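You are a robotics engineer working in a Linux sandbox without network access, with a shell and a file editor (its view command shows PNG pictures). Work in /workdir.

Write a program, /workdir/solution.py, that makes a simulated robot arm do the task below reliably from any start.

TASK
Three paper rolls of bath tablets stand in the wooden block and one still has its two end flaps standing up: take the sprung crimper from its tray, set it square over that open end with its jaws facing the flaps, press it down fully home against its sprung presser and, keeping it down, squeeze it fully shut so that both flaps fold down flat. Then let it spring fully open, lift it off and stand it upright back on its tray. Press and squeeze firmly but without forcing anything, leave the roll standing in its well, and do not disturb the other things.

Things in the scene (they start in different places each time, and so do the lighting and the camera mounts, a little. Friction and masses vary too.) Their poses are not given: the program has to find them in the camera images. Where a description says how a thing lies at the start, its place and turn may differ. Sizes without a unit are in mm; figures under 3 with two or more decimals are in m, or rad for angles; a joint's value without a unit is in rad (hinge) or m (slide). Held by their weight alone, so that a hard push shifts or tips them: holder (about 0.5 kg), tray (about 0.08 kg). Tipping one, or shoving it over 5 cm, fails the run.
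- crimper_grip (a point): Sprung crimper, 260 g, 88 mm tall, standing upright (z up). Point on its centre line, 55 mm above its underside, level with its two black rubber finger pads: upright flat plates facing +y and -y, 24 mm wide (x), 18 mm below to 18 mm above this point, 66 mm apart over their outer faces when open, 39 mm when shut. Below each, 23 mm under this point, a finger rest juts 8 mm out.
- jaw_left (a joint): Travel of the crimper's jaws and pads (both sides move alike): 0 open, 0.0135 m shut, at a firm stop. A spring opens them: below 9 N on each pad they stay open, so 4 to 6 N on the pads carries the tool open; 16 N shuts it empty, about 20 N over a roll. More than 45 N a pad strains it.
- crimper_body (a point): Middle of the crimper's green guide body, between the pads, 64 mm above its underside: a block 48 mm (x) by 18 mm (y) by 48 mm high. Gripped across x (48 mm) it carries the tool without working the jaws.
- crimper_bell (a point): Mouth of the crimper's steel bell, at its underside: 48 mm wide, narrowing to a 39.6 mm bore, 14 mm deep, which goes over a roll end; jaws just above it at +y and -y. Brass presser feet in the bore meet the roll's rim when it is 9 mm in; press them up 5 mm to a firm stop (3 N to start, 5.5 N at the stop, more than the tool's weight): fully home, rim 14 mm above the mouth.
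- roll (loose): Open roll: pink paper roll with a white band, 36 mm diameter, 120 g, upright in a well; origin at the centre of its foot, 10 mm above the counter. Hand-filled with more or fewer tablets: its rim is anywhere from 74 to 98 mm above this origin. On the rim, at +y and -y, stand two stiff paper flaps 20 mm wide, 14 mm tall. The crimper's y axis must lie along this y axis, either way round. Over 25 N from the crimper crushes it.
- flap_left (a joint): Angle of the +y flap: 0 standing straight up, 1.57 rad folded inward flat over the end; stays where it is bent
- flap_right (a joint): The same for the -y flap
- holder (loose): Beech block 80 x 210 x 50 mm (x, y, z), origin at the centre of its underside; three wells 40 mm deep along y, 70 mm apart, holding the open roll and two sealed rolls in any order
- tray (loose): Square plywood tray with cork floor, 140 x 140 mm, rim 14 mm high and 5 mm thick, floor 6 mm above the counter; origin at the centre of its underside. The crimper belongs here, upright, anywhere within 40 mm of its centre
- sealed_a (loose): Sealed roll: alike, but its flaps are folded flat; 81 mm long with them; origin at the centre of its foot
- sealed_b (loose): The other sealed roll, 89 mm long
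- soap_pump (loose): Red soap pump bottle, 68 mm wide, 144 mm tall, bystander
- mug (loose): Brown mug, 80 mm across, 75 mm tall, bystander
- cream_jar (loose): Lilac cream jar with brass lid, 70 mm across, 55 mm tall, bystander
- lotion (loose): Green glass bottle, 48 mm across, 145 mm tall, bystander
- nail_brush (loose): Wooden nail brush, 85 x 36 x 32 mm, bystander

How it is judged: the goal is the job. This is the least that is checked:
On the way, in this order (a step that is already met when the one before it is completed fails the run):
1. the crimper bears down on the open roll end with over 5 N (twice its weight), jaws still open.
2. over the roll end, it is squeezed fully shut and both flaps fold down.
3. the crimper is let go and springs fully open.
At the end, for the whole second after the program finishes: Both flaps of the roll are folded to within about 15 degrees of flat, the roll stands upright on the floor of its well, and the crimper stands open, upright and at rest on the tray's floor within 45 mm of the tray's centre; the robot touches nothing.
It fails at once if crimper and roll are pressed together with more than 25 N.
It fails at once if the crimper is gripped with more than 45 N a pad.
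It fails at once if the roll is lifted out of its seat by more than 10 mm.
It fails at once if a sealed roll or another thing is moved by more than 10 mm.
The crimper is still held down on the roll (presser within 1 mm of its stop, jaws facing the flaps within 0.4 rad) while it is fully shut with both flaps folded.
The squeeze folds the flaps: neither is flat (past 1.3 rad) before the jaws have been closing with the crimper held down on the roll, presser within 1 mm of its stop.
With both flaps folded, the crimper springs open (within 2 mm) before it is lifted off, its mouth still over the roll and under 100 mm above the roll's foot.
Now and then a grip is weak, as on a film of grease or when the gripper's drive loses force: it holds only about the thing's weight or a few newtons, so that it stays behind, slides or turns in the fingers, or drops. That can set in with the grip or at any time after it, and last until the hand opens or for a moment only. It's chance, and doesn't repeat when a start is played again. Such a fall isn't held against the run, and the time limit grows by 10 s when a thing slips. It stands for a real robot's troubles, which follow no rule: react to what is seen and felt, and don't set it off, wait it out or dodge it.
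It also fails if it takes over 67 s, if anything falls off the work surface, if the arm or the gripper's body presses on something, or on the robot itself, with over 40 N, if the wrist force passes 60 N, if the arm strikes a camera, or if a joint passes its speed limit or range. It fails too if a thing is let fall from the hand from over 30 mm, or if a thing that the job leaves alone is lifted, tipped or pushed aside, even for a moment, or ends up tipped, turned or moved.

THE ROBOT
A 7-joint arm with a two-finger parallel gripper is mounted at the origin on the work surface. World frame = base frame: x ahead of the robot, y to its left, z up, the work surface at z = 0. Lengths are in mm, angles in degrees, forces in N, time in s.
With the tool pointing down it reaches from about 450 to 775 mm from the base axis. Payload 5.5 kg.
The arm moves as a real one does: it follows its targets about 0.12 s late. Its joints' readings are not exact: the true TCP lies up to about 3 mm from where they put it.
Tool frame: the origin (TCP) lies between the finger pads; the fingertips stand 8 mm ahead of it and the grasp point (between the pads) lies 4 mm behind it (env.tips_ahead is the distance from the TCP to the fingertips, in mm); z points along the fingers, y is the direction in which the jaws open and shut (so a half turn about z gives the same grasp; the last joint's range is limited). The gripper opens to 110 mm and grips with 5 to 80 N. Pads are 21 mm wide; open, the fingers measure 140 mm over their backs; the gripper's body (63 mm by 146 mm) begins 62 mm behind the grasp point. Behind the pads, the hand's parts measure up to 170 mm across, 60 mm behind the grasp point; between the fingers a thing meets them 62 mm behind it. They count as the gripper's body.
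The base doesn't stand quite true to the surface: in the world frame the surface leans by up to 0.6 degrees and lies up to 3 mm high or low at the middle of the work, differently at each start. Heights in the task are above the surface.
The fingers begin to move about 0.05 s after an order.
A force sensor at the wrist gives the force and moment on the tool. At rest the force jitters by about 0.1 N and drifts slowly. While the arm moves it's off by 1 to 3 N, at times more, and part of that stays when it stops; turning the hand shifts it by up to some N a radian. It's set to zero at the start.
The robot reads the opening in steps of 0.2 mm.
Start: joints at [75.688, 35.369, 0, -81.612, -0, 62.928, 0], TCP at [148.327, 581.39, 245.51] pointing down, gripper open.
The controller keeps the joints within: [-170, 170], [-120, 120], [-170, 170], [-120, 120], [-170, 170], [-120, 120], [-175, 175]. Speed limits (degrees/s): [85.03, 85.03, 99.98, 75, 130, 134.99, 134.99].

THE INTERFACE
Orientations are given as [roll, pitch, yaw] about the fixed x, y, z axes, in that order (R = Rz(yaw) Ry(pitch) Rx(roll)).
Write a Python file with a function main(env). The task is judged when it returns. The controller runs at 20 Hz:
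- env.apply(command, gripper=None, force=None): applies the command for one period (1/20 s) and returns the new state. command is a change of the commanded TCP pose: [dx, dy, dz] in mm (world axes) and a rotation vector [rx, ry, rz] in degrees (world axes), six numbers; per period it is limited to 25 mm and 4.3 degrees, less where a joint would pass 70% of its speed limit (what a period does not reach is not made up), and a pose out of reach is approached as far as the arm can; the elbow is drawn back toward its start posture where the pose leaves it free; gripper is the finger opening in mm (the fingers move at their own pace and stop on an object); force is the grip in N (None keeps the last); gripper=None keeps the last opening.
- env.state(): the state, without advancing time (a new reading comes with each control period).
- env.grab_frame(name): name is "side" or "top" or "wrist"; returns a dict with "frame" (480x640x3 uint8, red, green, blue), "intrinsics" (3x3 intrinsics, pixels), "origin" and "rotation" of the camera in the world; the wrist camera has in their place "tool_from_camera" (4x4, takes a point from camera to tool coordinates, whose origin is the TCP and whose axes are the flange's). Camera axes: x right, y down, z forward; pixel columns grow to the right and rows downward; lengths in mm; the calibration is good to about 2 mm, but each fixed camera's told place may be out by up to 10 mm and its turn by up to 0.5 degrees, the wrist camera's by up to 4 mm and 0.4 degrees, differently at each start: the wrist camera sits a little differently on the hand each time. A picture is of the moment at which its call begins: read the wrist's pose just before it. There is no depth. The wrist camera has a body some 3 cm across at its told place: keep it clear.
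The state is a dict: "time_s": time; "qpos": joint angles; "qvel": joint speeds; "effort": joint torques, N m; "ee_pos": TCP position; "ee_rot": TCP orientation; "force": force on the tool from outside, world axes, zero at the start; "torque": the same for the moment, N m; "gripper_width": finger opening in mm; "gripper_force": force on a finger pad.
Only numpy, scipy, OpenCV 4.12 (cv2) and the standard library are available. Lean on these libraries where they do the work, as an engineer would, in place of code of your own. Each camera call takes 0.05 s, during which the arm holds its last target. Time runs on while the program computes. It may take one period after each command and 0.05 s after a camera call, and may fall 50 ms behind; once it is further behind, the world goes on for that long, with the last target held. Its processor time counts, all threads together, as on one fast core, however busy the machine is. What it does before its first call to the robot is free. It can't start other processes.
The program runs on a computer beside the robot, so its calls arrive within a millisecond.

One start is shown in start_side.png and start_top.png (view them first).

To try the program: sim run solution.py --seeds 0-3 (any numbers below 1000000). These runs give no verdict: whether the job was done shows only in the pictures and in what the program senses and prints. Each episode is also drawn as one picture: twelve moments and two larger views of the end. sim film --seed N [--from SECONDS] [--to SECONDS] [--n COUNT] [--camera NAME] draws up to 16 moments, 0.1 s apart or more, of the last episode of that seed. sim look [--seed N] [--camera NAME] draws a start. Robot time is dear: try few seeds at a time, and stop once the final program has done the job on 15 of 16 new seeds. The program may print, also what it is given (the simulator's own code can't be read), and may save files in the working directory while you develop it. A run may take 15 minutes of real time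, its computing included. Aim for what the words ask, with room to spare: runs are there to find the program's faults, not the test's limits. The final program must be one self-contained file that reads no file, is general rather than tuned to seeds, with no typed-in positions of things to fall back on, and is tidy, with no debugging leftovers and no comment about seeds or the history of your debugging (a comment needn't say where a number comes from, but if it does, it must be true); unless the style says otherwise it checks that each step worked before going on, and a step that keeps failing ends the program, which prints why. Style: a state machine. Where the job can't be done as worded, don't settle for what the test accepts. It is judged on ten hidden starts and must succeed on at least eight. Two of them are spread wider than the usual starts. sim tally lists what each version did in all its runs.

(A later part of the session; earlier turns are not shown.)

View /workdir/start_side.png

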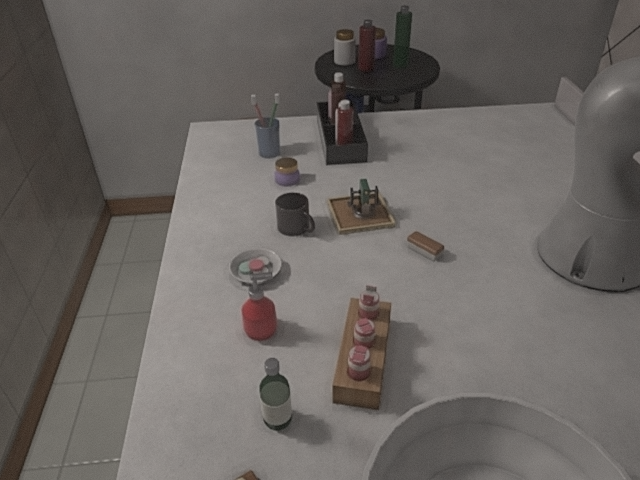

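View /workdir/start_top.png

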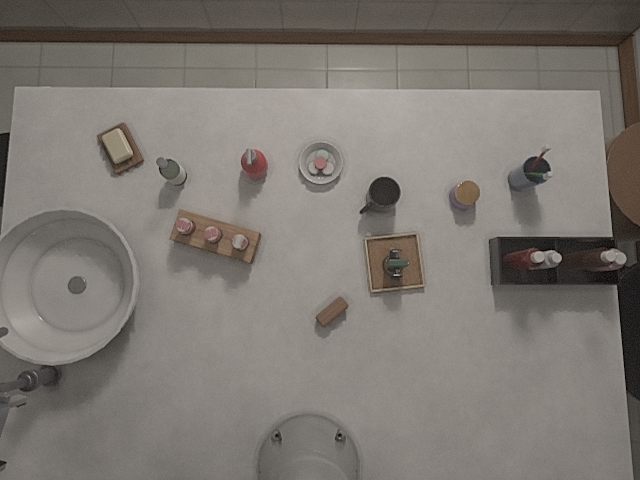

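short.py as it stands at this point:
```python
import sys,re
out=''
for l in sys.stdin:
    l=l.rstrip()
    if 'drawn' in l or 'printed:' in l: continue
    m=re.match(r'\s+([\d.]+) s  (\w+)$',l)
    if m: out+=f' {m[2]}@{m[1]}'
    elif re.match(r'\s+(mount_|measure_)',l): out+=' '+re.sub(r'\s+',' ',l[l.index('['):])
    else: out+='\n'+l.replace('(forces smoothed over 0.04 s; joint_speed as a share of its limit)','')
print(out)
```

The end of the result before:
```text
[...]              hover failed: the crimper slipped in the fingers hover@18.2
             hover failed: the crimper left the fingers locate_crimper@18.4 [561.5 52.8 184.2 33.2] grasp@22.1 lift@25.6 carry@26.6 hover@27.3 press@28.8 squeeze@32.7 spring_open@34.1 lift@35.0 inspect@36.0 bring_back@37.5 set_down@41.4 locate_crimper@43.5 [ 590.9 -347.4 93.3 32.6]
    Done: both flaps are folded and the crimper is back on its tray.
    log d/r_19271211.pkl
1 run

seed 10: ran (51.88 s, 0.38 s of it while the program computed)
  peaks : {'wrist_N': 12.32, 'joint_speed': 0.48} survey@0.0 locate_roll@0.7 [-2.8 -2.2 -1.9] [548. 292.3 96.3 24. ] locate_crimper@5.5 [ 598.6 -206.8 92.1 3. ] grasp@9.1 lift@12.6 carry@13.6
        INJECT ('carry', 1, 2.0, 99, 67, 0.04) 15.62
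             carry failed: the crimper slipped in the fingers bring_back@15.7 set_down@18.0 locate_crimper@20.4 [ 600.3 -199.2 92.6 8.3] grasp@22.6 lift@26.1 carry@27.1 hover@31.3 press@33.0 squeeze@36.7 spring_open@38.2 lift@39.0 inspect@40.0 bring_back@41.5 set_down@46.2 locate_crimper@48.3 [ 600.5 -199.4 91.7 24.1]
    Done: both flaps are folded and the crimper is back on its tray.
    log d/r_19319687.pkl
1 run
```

```bash
cd /workdir; md5sum solution.py; sim run solution.py --seeds 2000-2007 > f1.txt; python3 short.py < f1.txt | sed 's/survey.*hover/.. hover/'; grep drawn f1.txt
```

```text
e7dae2c05fa505f5a76f47c9422a997f  solution.py

seed 2000: ran (35.18 s, 0.38 s of it while the program computed)
  peaks : {'wrist_N': 12.16, 'joint_speed': 0.41} .. hover@15.7 press@17.4 squeeze@21.2 spring_open@22.6 lift@23.5 inspect@24.5 bring_back@26.0 set_down@29.5 locate_crimper@31.6
    Done: both flaps are folded and the crimper is back on its tray.
seed 2001: ran (36.93 s, 0.38 s of it while the program computed)
  peaks : {'wrist_N': 11.98, 'joint_speed': 0.44} .. hover@16.7 press@18.2 squeeze@22.1 spring_open@23.5 lift@24.4 inspect@25.4 bring_back@26.8 set_down@31.0 locate_crimper@33.3
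    Done: both flaps are folded and the crimper is back on its tray.
seed 2002: ran (38.1 s, 0.4 s of it while the program computed)
  peaks : {'wrist_N': 12.2, 'joint_speed': 0.62} .. hover@17.1 press@19.0 squeeze@22.9 spring_open@24.4 lift@25.2 inspect@26.2 bring_back@27.8 set_down@32.0 locate_crimper@34.5
    Done: both flaps are folded and the crimper is back on its tray.
seed 2003: ran (36.41 s, 0.41 s of it while the program computed)
  peaks : {'wrist_N': 12.02, 'joint_speed': 0.55} .. hover@16.6 press@18.5 squeeze@22.2 spring_open@23.6 lift@24.5 inspect@25.5 bring_back@27.0 set_down@30.6 locate_crimper@32.8
    Done: both flaps are folded and the crimper is back on its tray.
seed 2004: ran (38.34 s, 0.39 s of it while the program computed)
  peaks : {'wrist_N': 13.17, 'joint_speed': 0.44} .. hover@17.6 press@19.4 squeeze@23.2 spring_open@24.7 lift@25.5 inspect@26.5 bring_back@28.0 set_down@32.5 locate_crimper@34.8
    Done: both flaps are folded and the crimper is back on its tray.
seed 2005: ran (37.05 s, 0.4 s of it while the program computed)
  peaks : {'wrist_N': 12.07, 'joint_speed': 0.68} .. hover@17.1 press@18.9 squeeze@22.6 spring_open@24.0 lift@24.9 inspect@25.9 bring_back@27.4 set_down@31.1 locate_crimper@33.5
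    Done: both flaps are folded and the crimper is back on its tray.
seed 2006: ran (35.83 s, 0.38 s of it while the program computed)
  peaks : {'wrist_N': 12.5, 'joint_speed': 0.66} .. hover@16.0 press@17.6 squeeze@21.5 spring_open@22.9 lift@23.8 inspect@24.8 bring_back@26.3 set_down@29.9 locate_crimper@32.1
    Done: both flaps are folded and the crimper is back on its tray.
seed 2007: ran (39.64 s, 0.39 s of it while the program computed)
  peaks : {'wrist_N': 12.64, 'joint_speed': 0.54} .. hover@18.4 press@20.2 squeeze@24.0 spring_open@25.4 lift@26.3 inspect@27.3 bring_back@28.8 set_down@33.6 locate_crimper@36.0
    Done: both flaps are folded and the crimper is back on its tray.
8 run
seed 2000 drawn, picture: /workdir/pics/film_44_2000.png
seed 2001 drawn, picture: /workdir/pics/film_44_2001.png
seed 2002 drawn, picture: /workdir/pics/film_44_2002.png
seed 2003 drawn, picture: /workdir/pics/film_44_2003.png
seed 2004 drawn, picture: /workdir/pics/film_44_2004.png
seed 2005 drawn, picture: /workdir/pics/film_44_2005.png
seed 2006 drawn, picture: /workdir/pics/film_44_2006.png
seed 2007 drawn, picture: /workdir/pics/film_44_2007.png
```

```bash
cd /workdir; sim run solution.py --seeds 2008-2015 > f2.txt; python3 short.py < f2.txt | sed 's/survey.*hover/.. hover/'
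python3 - <<'E'
import cv2,numpy as np,glob
ims=[]
for s in range(2000,2016):
    im=cv2.imread(glob.glob(f'pics/film_*_{s}.png')[0]); e=im[675:]
    t=cv2.resize(e[120:330,690:1090],None,fx=1.3,fy=1.3,interpolation=cv2.INTER_CUBIC); w=cv2.resize(e[10:290,160:440],(273,273))
    r=np.hstack([w,t]);cv2.putText(r,str(s),(5,20),0,.6,(0,255,255));ims.append(r)
for k,n in ((0,'m.png'),(8,'m2.png')): cv2.imwrite(n,np.vstack([np.hstack(ims[i:i+2]) for i in range(k,k+8,2)]))
E
```

View /workdir/m.png

View /workdir/m2.png

```text

seed 2008: ran (34.93 s, 0.38 s of it while the program computed)
  peaks : {'wrist_N': 12.56, 'joint_speed': 0.52} .. hover@15.4 press@17.3 squeeze@21.2 spring_open@22.6 lift@23.5 inspect@24.5 bring_back@26.0 set_down@29.1 locate_crimper@31.3
    Done: both flaps are folded and the crimper is back on its tray.
seed 2009: ran (34.82 s, 0.42 s of it while the program computed)
  peaks : {'wrist_N': 12.76, 'joint_speed': 0.69} .. hover@16.0 press@17.9 squeeze@21.5 spring_open@23.0 lift@23.8 inspect@24.8 bring_back@26.6 set_down@29.1 locate_crimper@31.3
    Done: both flaps are folded and the crimper is back on its tray.
seed 2010: ran (34.76 s, 0.41 s of it while the program computed)
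  peaks : {'wrist_N': 12.74, 'joint_speed': 0.45} .. hover@15.1 press@16.6 squeeze@20.5 spring_open@22.0 lift@22.8 inspect@23.8 bring_back@25.3 set_down@28.7 locate_crimper@31.1
    Done: both flaps are folded and the crimper is back on its tray.
seed 2011: ran (38.85 s, 0.4 s of it while the program computed)
  peaks : {'wrist_N': 12.05, 'joint_speed': 0.47} .. hover@17.9 press@19.5 squeeze@23.4 spring_open@24.8 lift@25.6 inspect@26.7 bring_back@28.2 set_down@33.0 locate_crimper@35.2
    Done: both flaps are folded and the crimper is back on its tray.
seed 2012: ran (40.02 s, 0.37 s of it while the program computed)
  peaks : {'wrist_N': 12.64, 'joint_speed': 0.52} .. hover@18.3 press@20.4 squeeze@24.1 spring_open@25.5 lift@26.4 inspect@27.4 bring_back@29.0 set_down@34.1 locate_crimper@36.4
    Done: both flaps are folded and the crimper is back on its tray.
seed 2013: ran (37.98 s, 0.38 s of it while the program computed)
  peaks : {'wrist_N': 12.24, 'joint_speed': 0.5} .. hover@17.7 press@19.3 squeeze@23.3 spring_open@24.7 lift@25.6 inspect@26.6 bring_back@28.1 set_down@32.1 locate_crimper@34.4
    Done: both flaps are folded and the crimper is back on its tray.
seed 2014: ran (37.63 s, 0.38 s of it while the program computed)
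  peaks : {'wrist_N': 12.9, 'joint_speed': 0.51} .. hover@17.0 press@18.7 squeeze@22.6 spring_open@24.1 lift@24.9 inspect@26.0 bring_back@27.5 set_down@31.9 locate_crimper@34.1
    Done: both flaps are folded and the crimper is back on its tray.
seed 2015: ran (37.48 s, 0.38 s of it while the program computed)
  peaks : {'wrist_N': 12.55, 'joint_speed': 0.42} .. hover@17.0 press@19.0 squeeze@22.8 spring_open@24.2 lift@25.1 inspect@26.1 bring_back@27.6 set_down@31.8 locate_crimper@34.0
    Done: both flaps are folded and the crimper is back on its tray.
8 run
```

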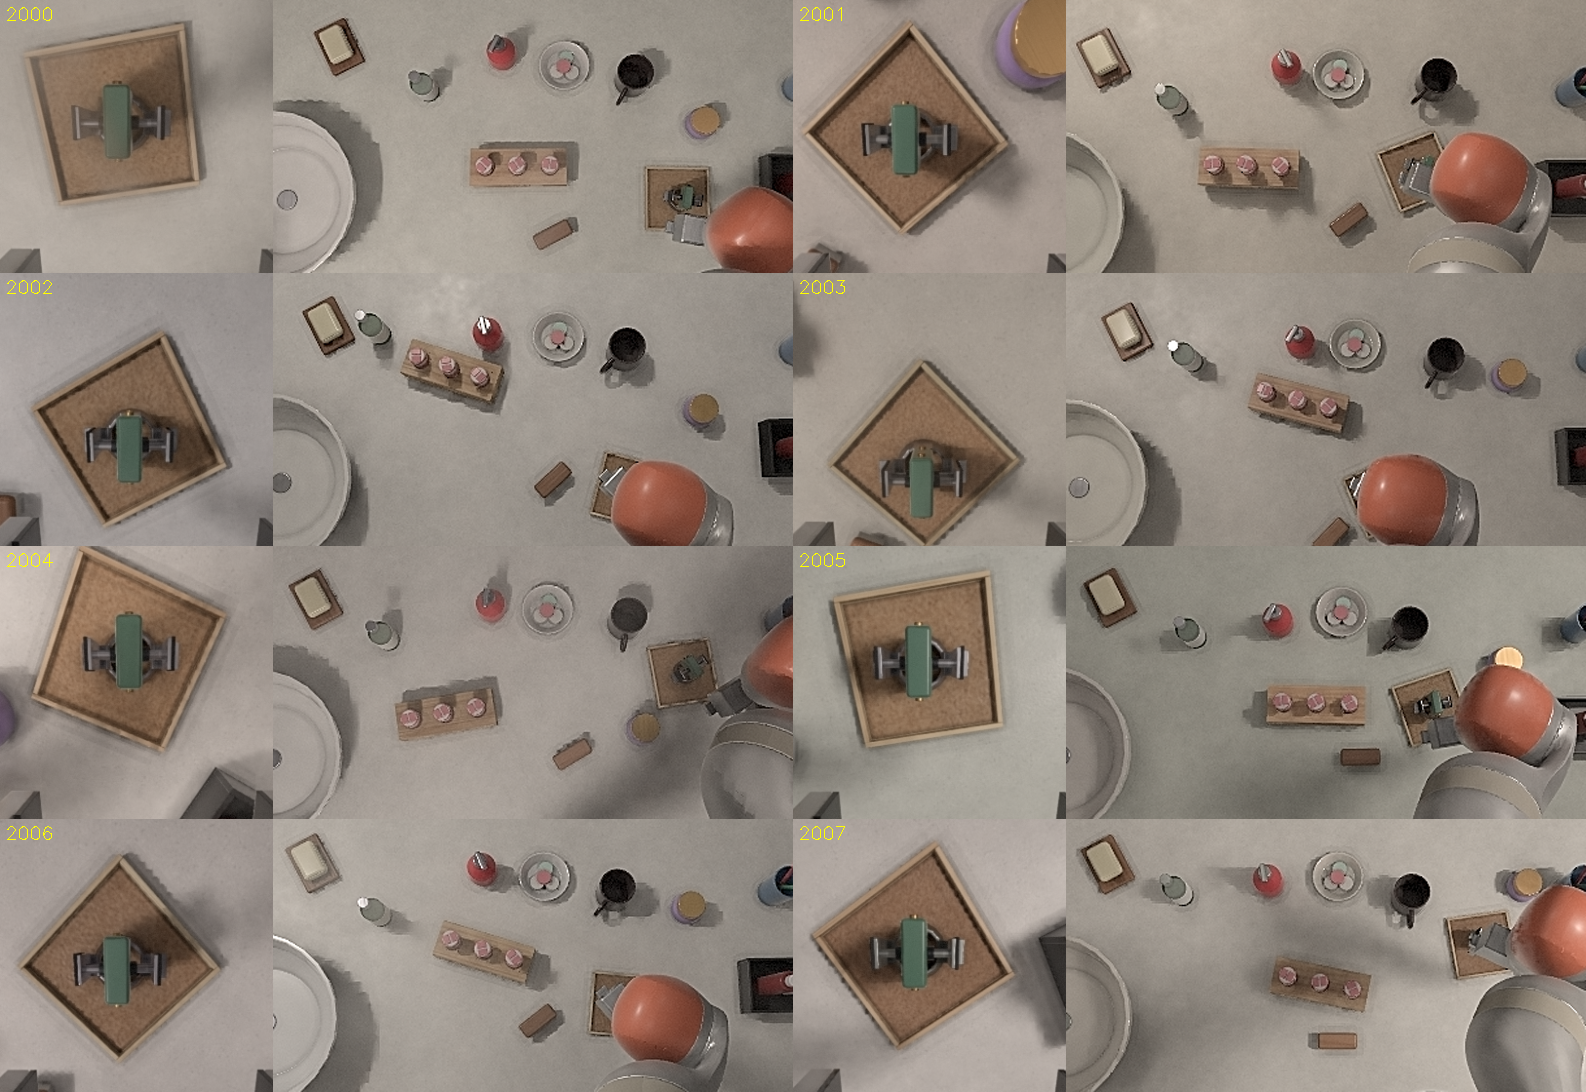

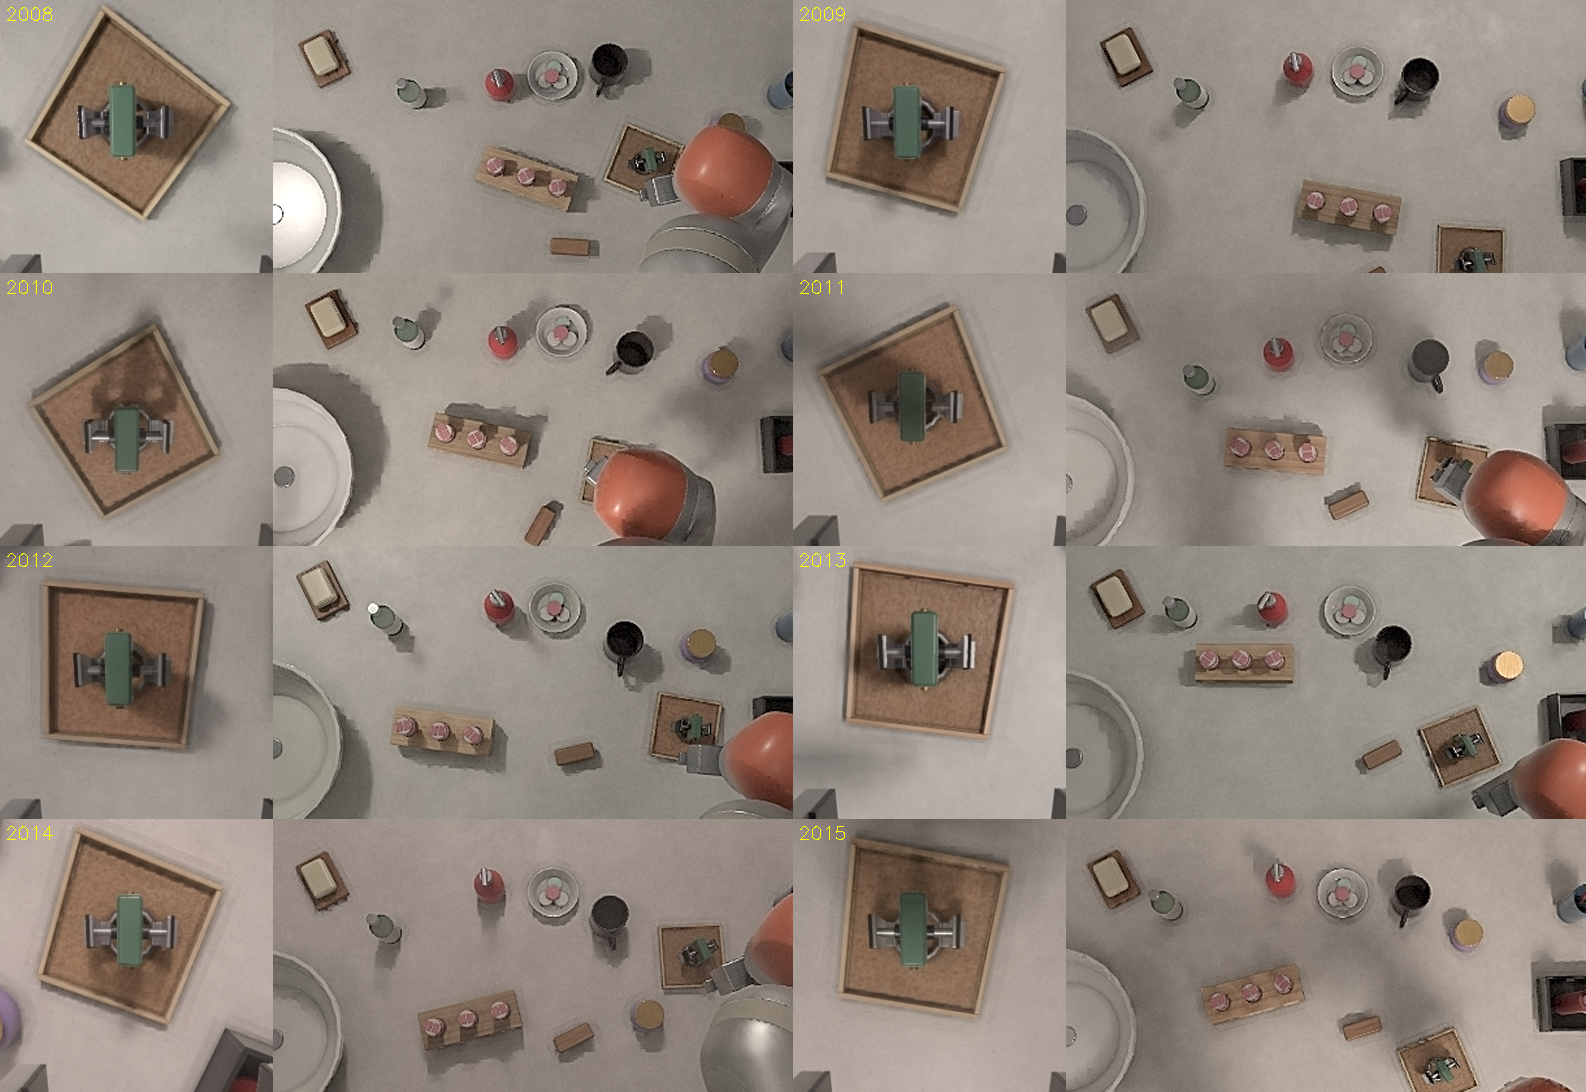

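```bash
cd /workdir; python3 - <<'E'
import cv2,numpy as np,glob,subprocess
ims=[]
for s in (2002,2013,2005,2004):
    p=subprocess.run(f'sim look --seed {s} --camera top',shell=True,capture_output=True,text=True).stdout.split()[-1]
    e=cv2.imread(glob.glob(f'pics/film_*_{s}.png')[0])[675:,600:]; a=cv2.resize(cv2.imread(p),e.shape[1::-1],interpolation=cv2.INTER_AREA)
    a,e=(cv2.cvtColor(x,cv2.COLOR_BGR2GRAY) for x in (a,e))
    ims.append(cv2.resize(np.dstack([a,a,e])[100:330,90:490],None,fx=2,fy=2,interpolation=cv2.INTER_CUBIC))
cv2.imwrite('m.png',np.vstack([np.hstack(ims[:2]),np.hstack(ims[2:])]))
E
sim tally | tail -30; md5sum solution.py; grep -n -i "seed\|debug\|open(" solution.py
```

View /workdir/m.png

```text
versions 1-9: 25 runs
version 10, inj_e.py: 1 runs, on seeds 7; peak wrist force 12 N, highest fall 0 mm, largest shift of a thing to be left alone 0 mm
version 11, inj_f.py: 1 runs, on seeds 11; peak wrist force 12 N, highest fall 127 mm, largest shift of a thing to be left alone 0 mm
version 12, inj_g.py: 1 runs, on seeds 2; peak wrist force 12 N, highest fall 61 mm, largest shift of a thing to be left alone 0 mm
version 13, inj_h.py: 1 runs, on seeds 10; peak wrist force 12 N, highest fall 3 mm, largest shift of a thing to be left alone 0 mm
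version 14, inj_e.py: 1 runs, on seeds 7; peak wrist force 12 N, highest fall 0 mm, largest shift of a thing to be left alone 0 mm
version 15, inj_i.py: 1 runs, on seeds 3; peak wrist force 13 N, highest fall 16 mm, largest shift of a thing to be left alone 0 mm
version 16, inj_e.py: 1 runs, on seeds 7; peak wrist force 32 N, highest fall 44 mm, largest shift of a thing to be left alone 13 mm
version 17, inj_j.py: 1 runs, on seeds 6; peak wrist force 12 N, highest fall 101 mm, largest shift of a thing to be left alone 6 mm
version 18, inj_e.py: 1 runs, on seeds 7; peak wrist force 12 N, highest fall 57 mm, largest shift of a thing to be left alone 0 mm
version 19, inj_k.py: 1 runs, on seeds 6; peak wrist force 12 N, highest fall 43 mm, largest shift of a thing to be left alone 0 mm
version 20, inj_h.py: 1 runs, on seeds 10; peak wrist force 12 N, highest fall 4 mm, largest shift of a thing to be left alone 0 mm
version 21, solution.py as it stands: 16 runs, on seeds 2000-2015; peak wrist force 13 N, highest fall 0 mm, largest shift of a thing to be left alone 0 mm
e7dae2c05fa505f5a76f47c9422a997f  solution.py
768:    def spring_open(self):
```

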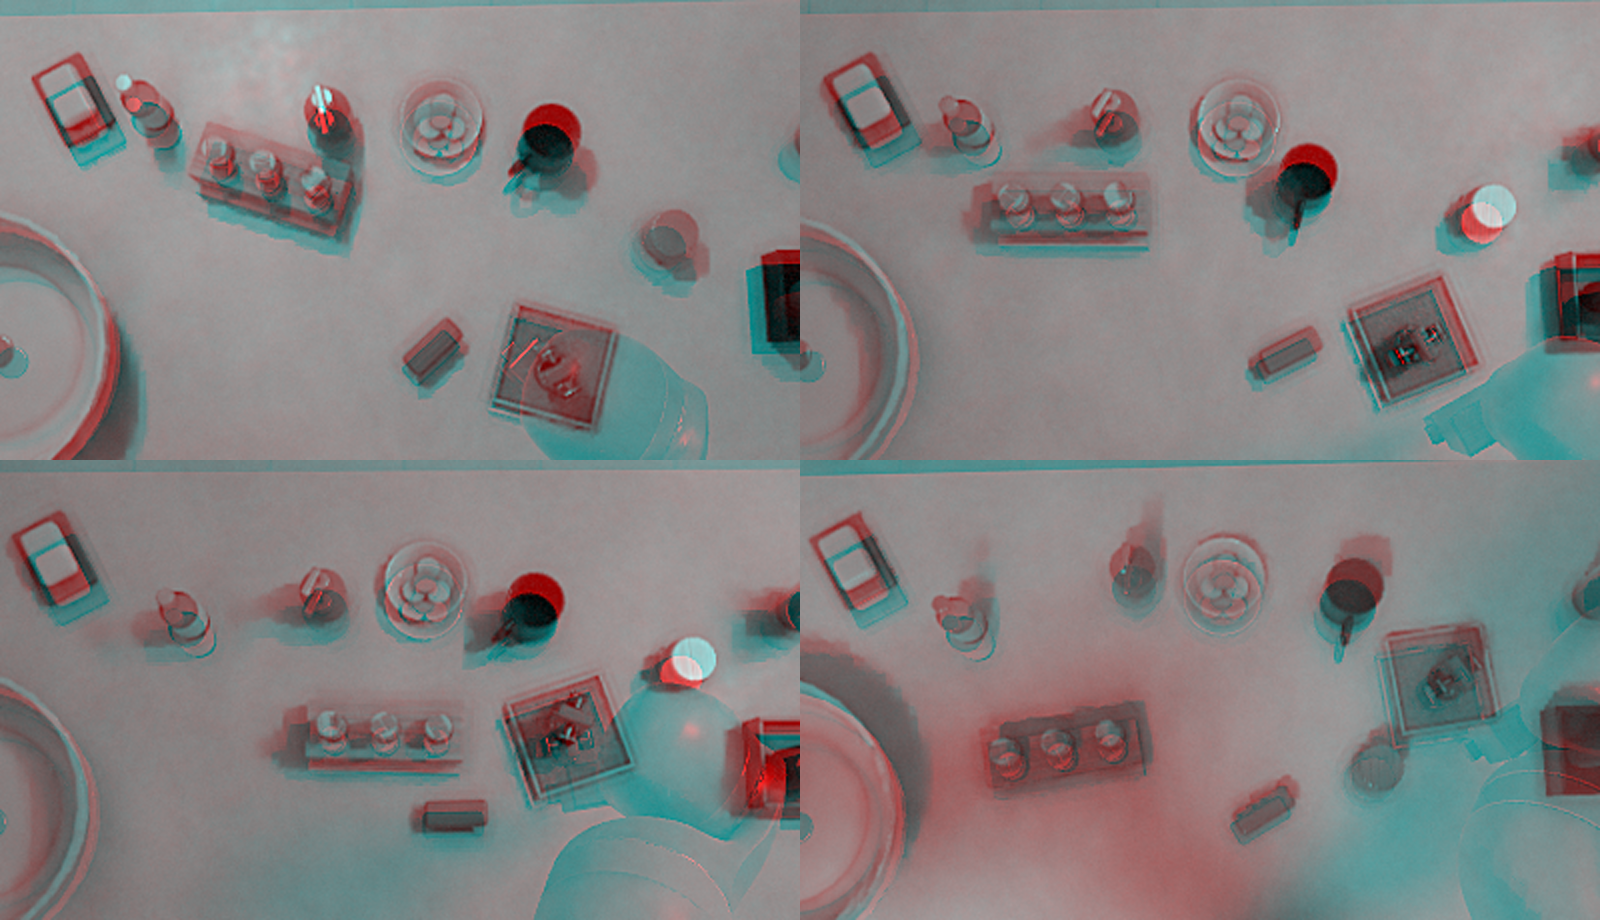

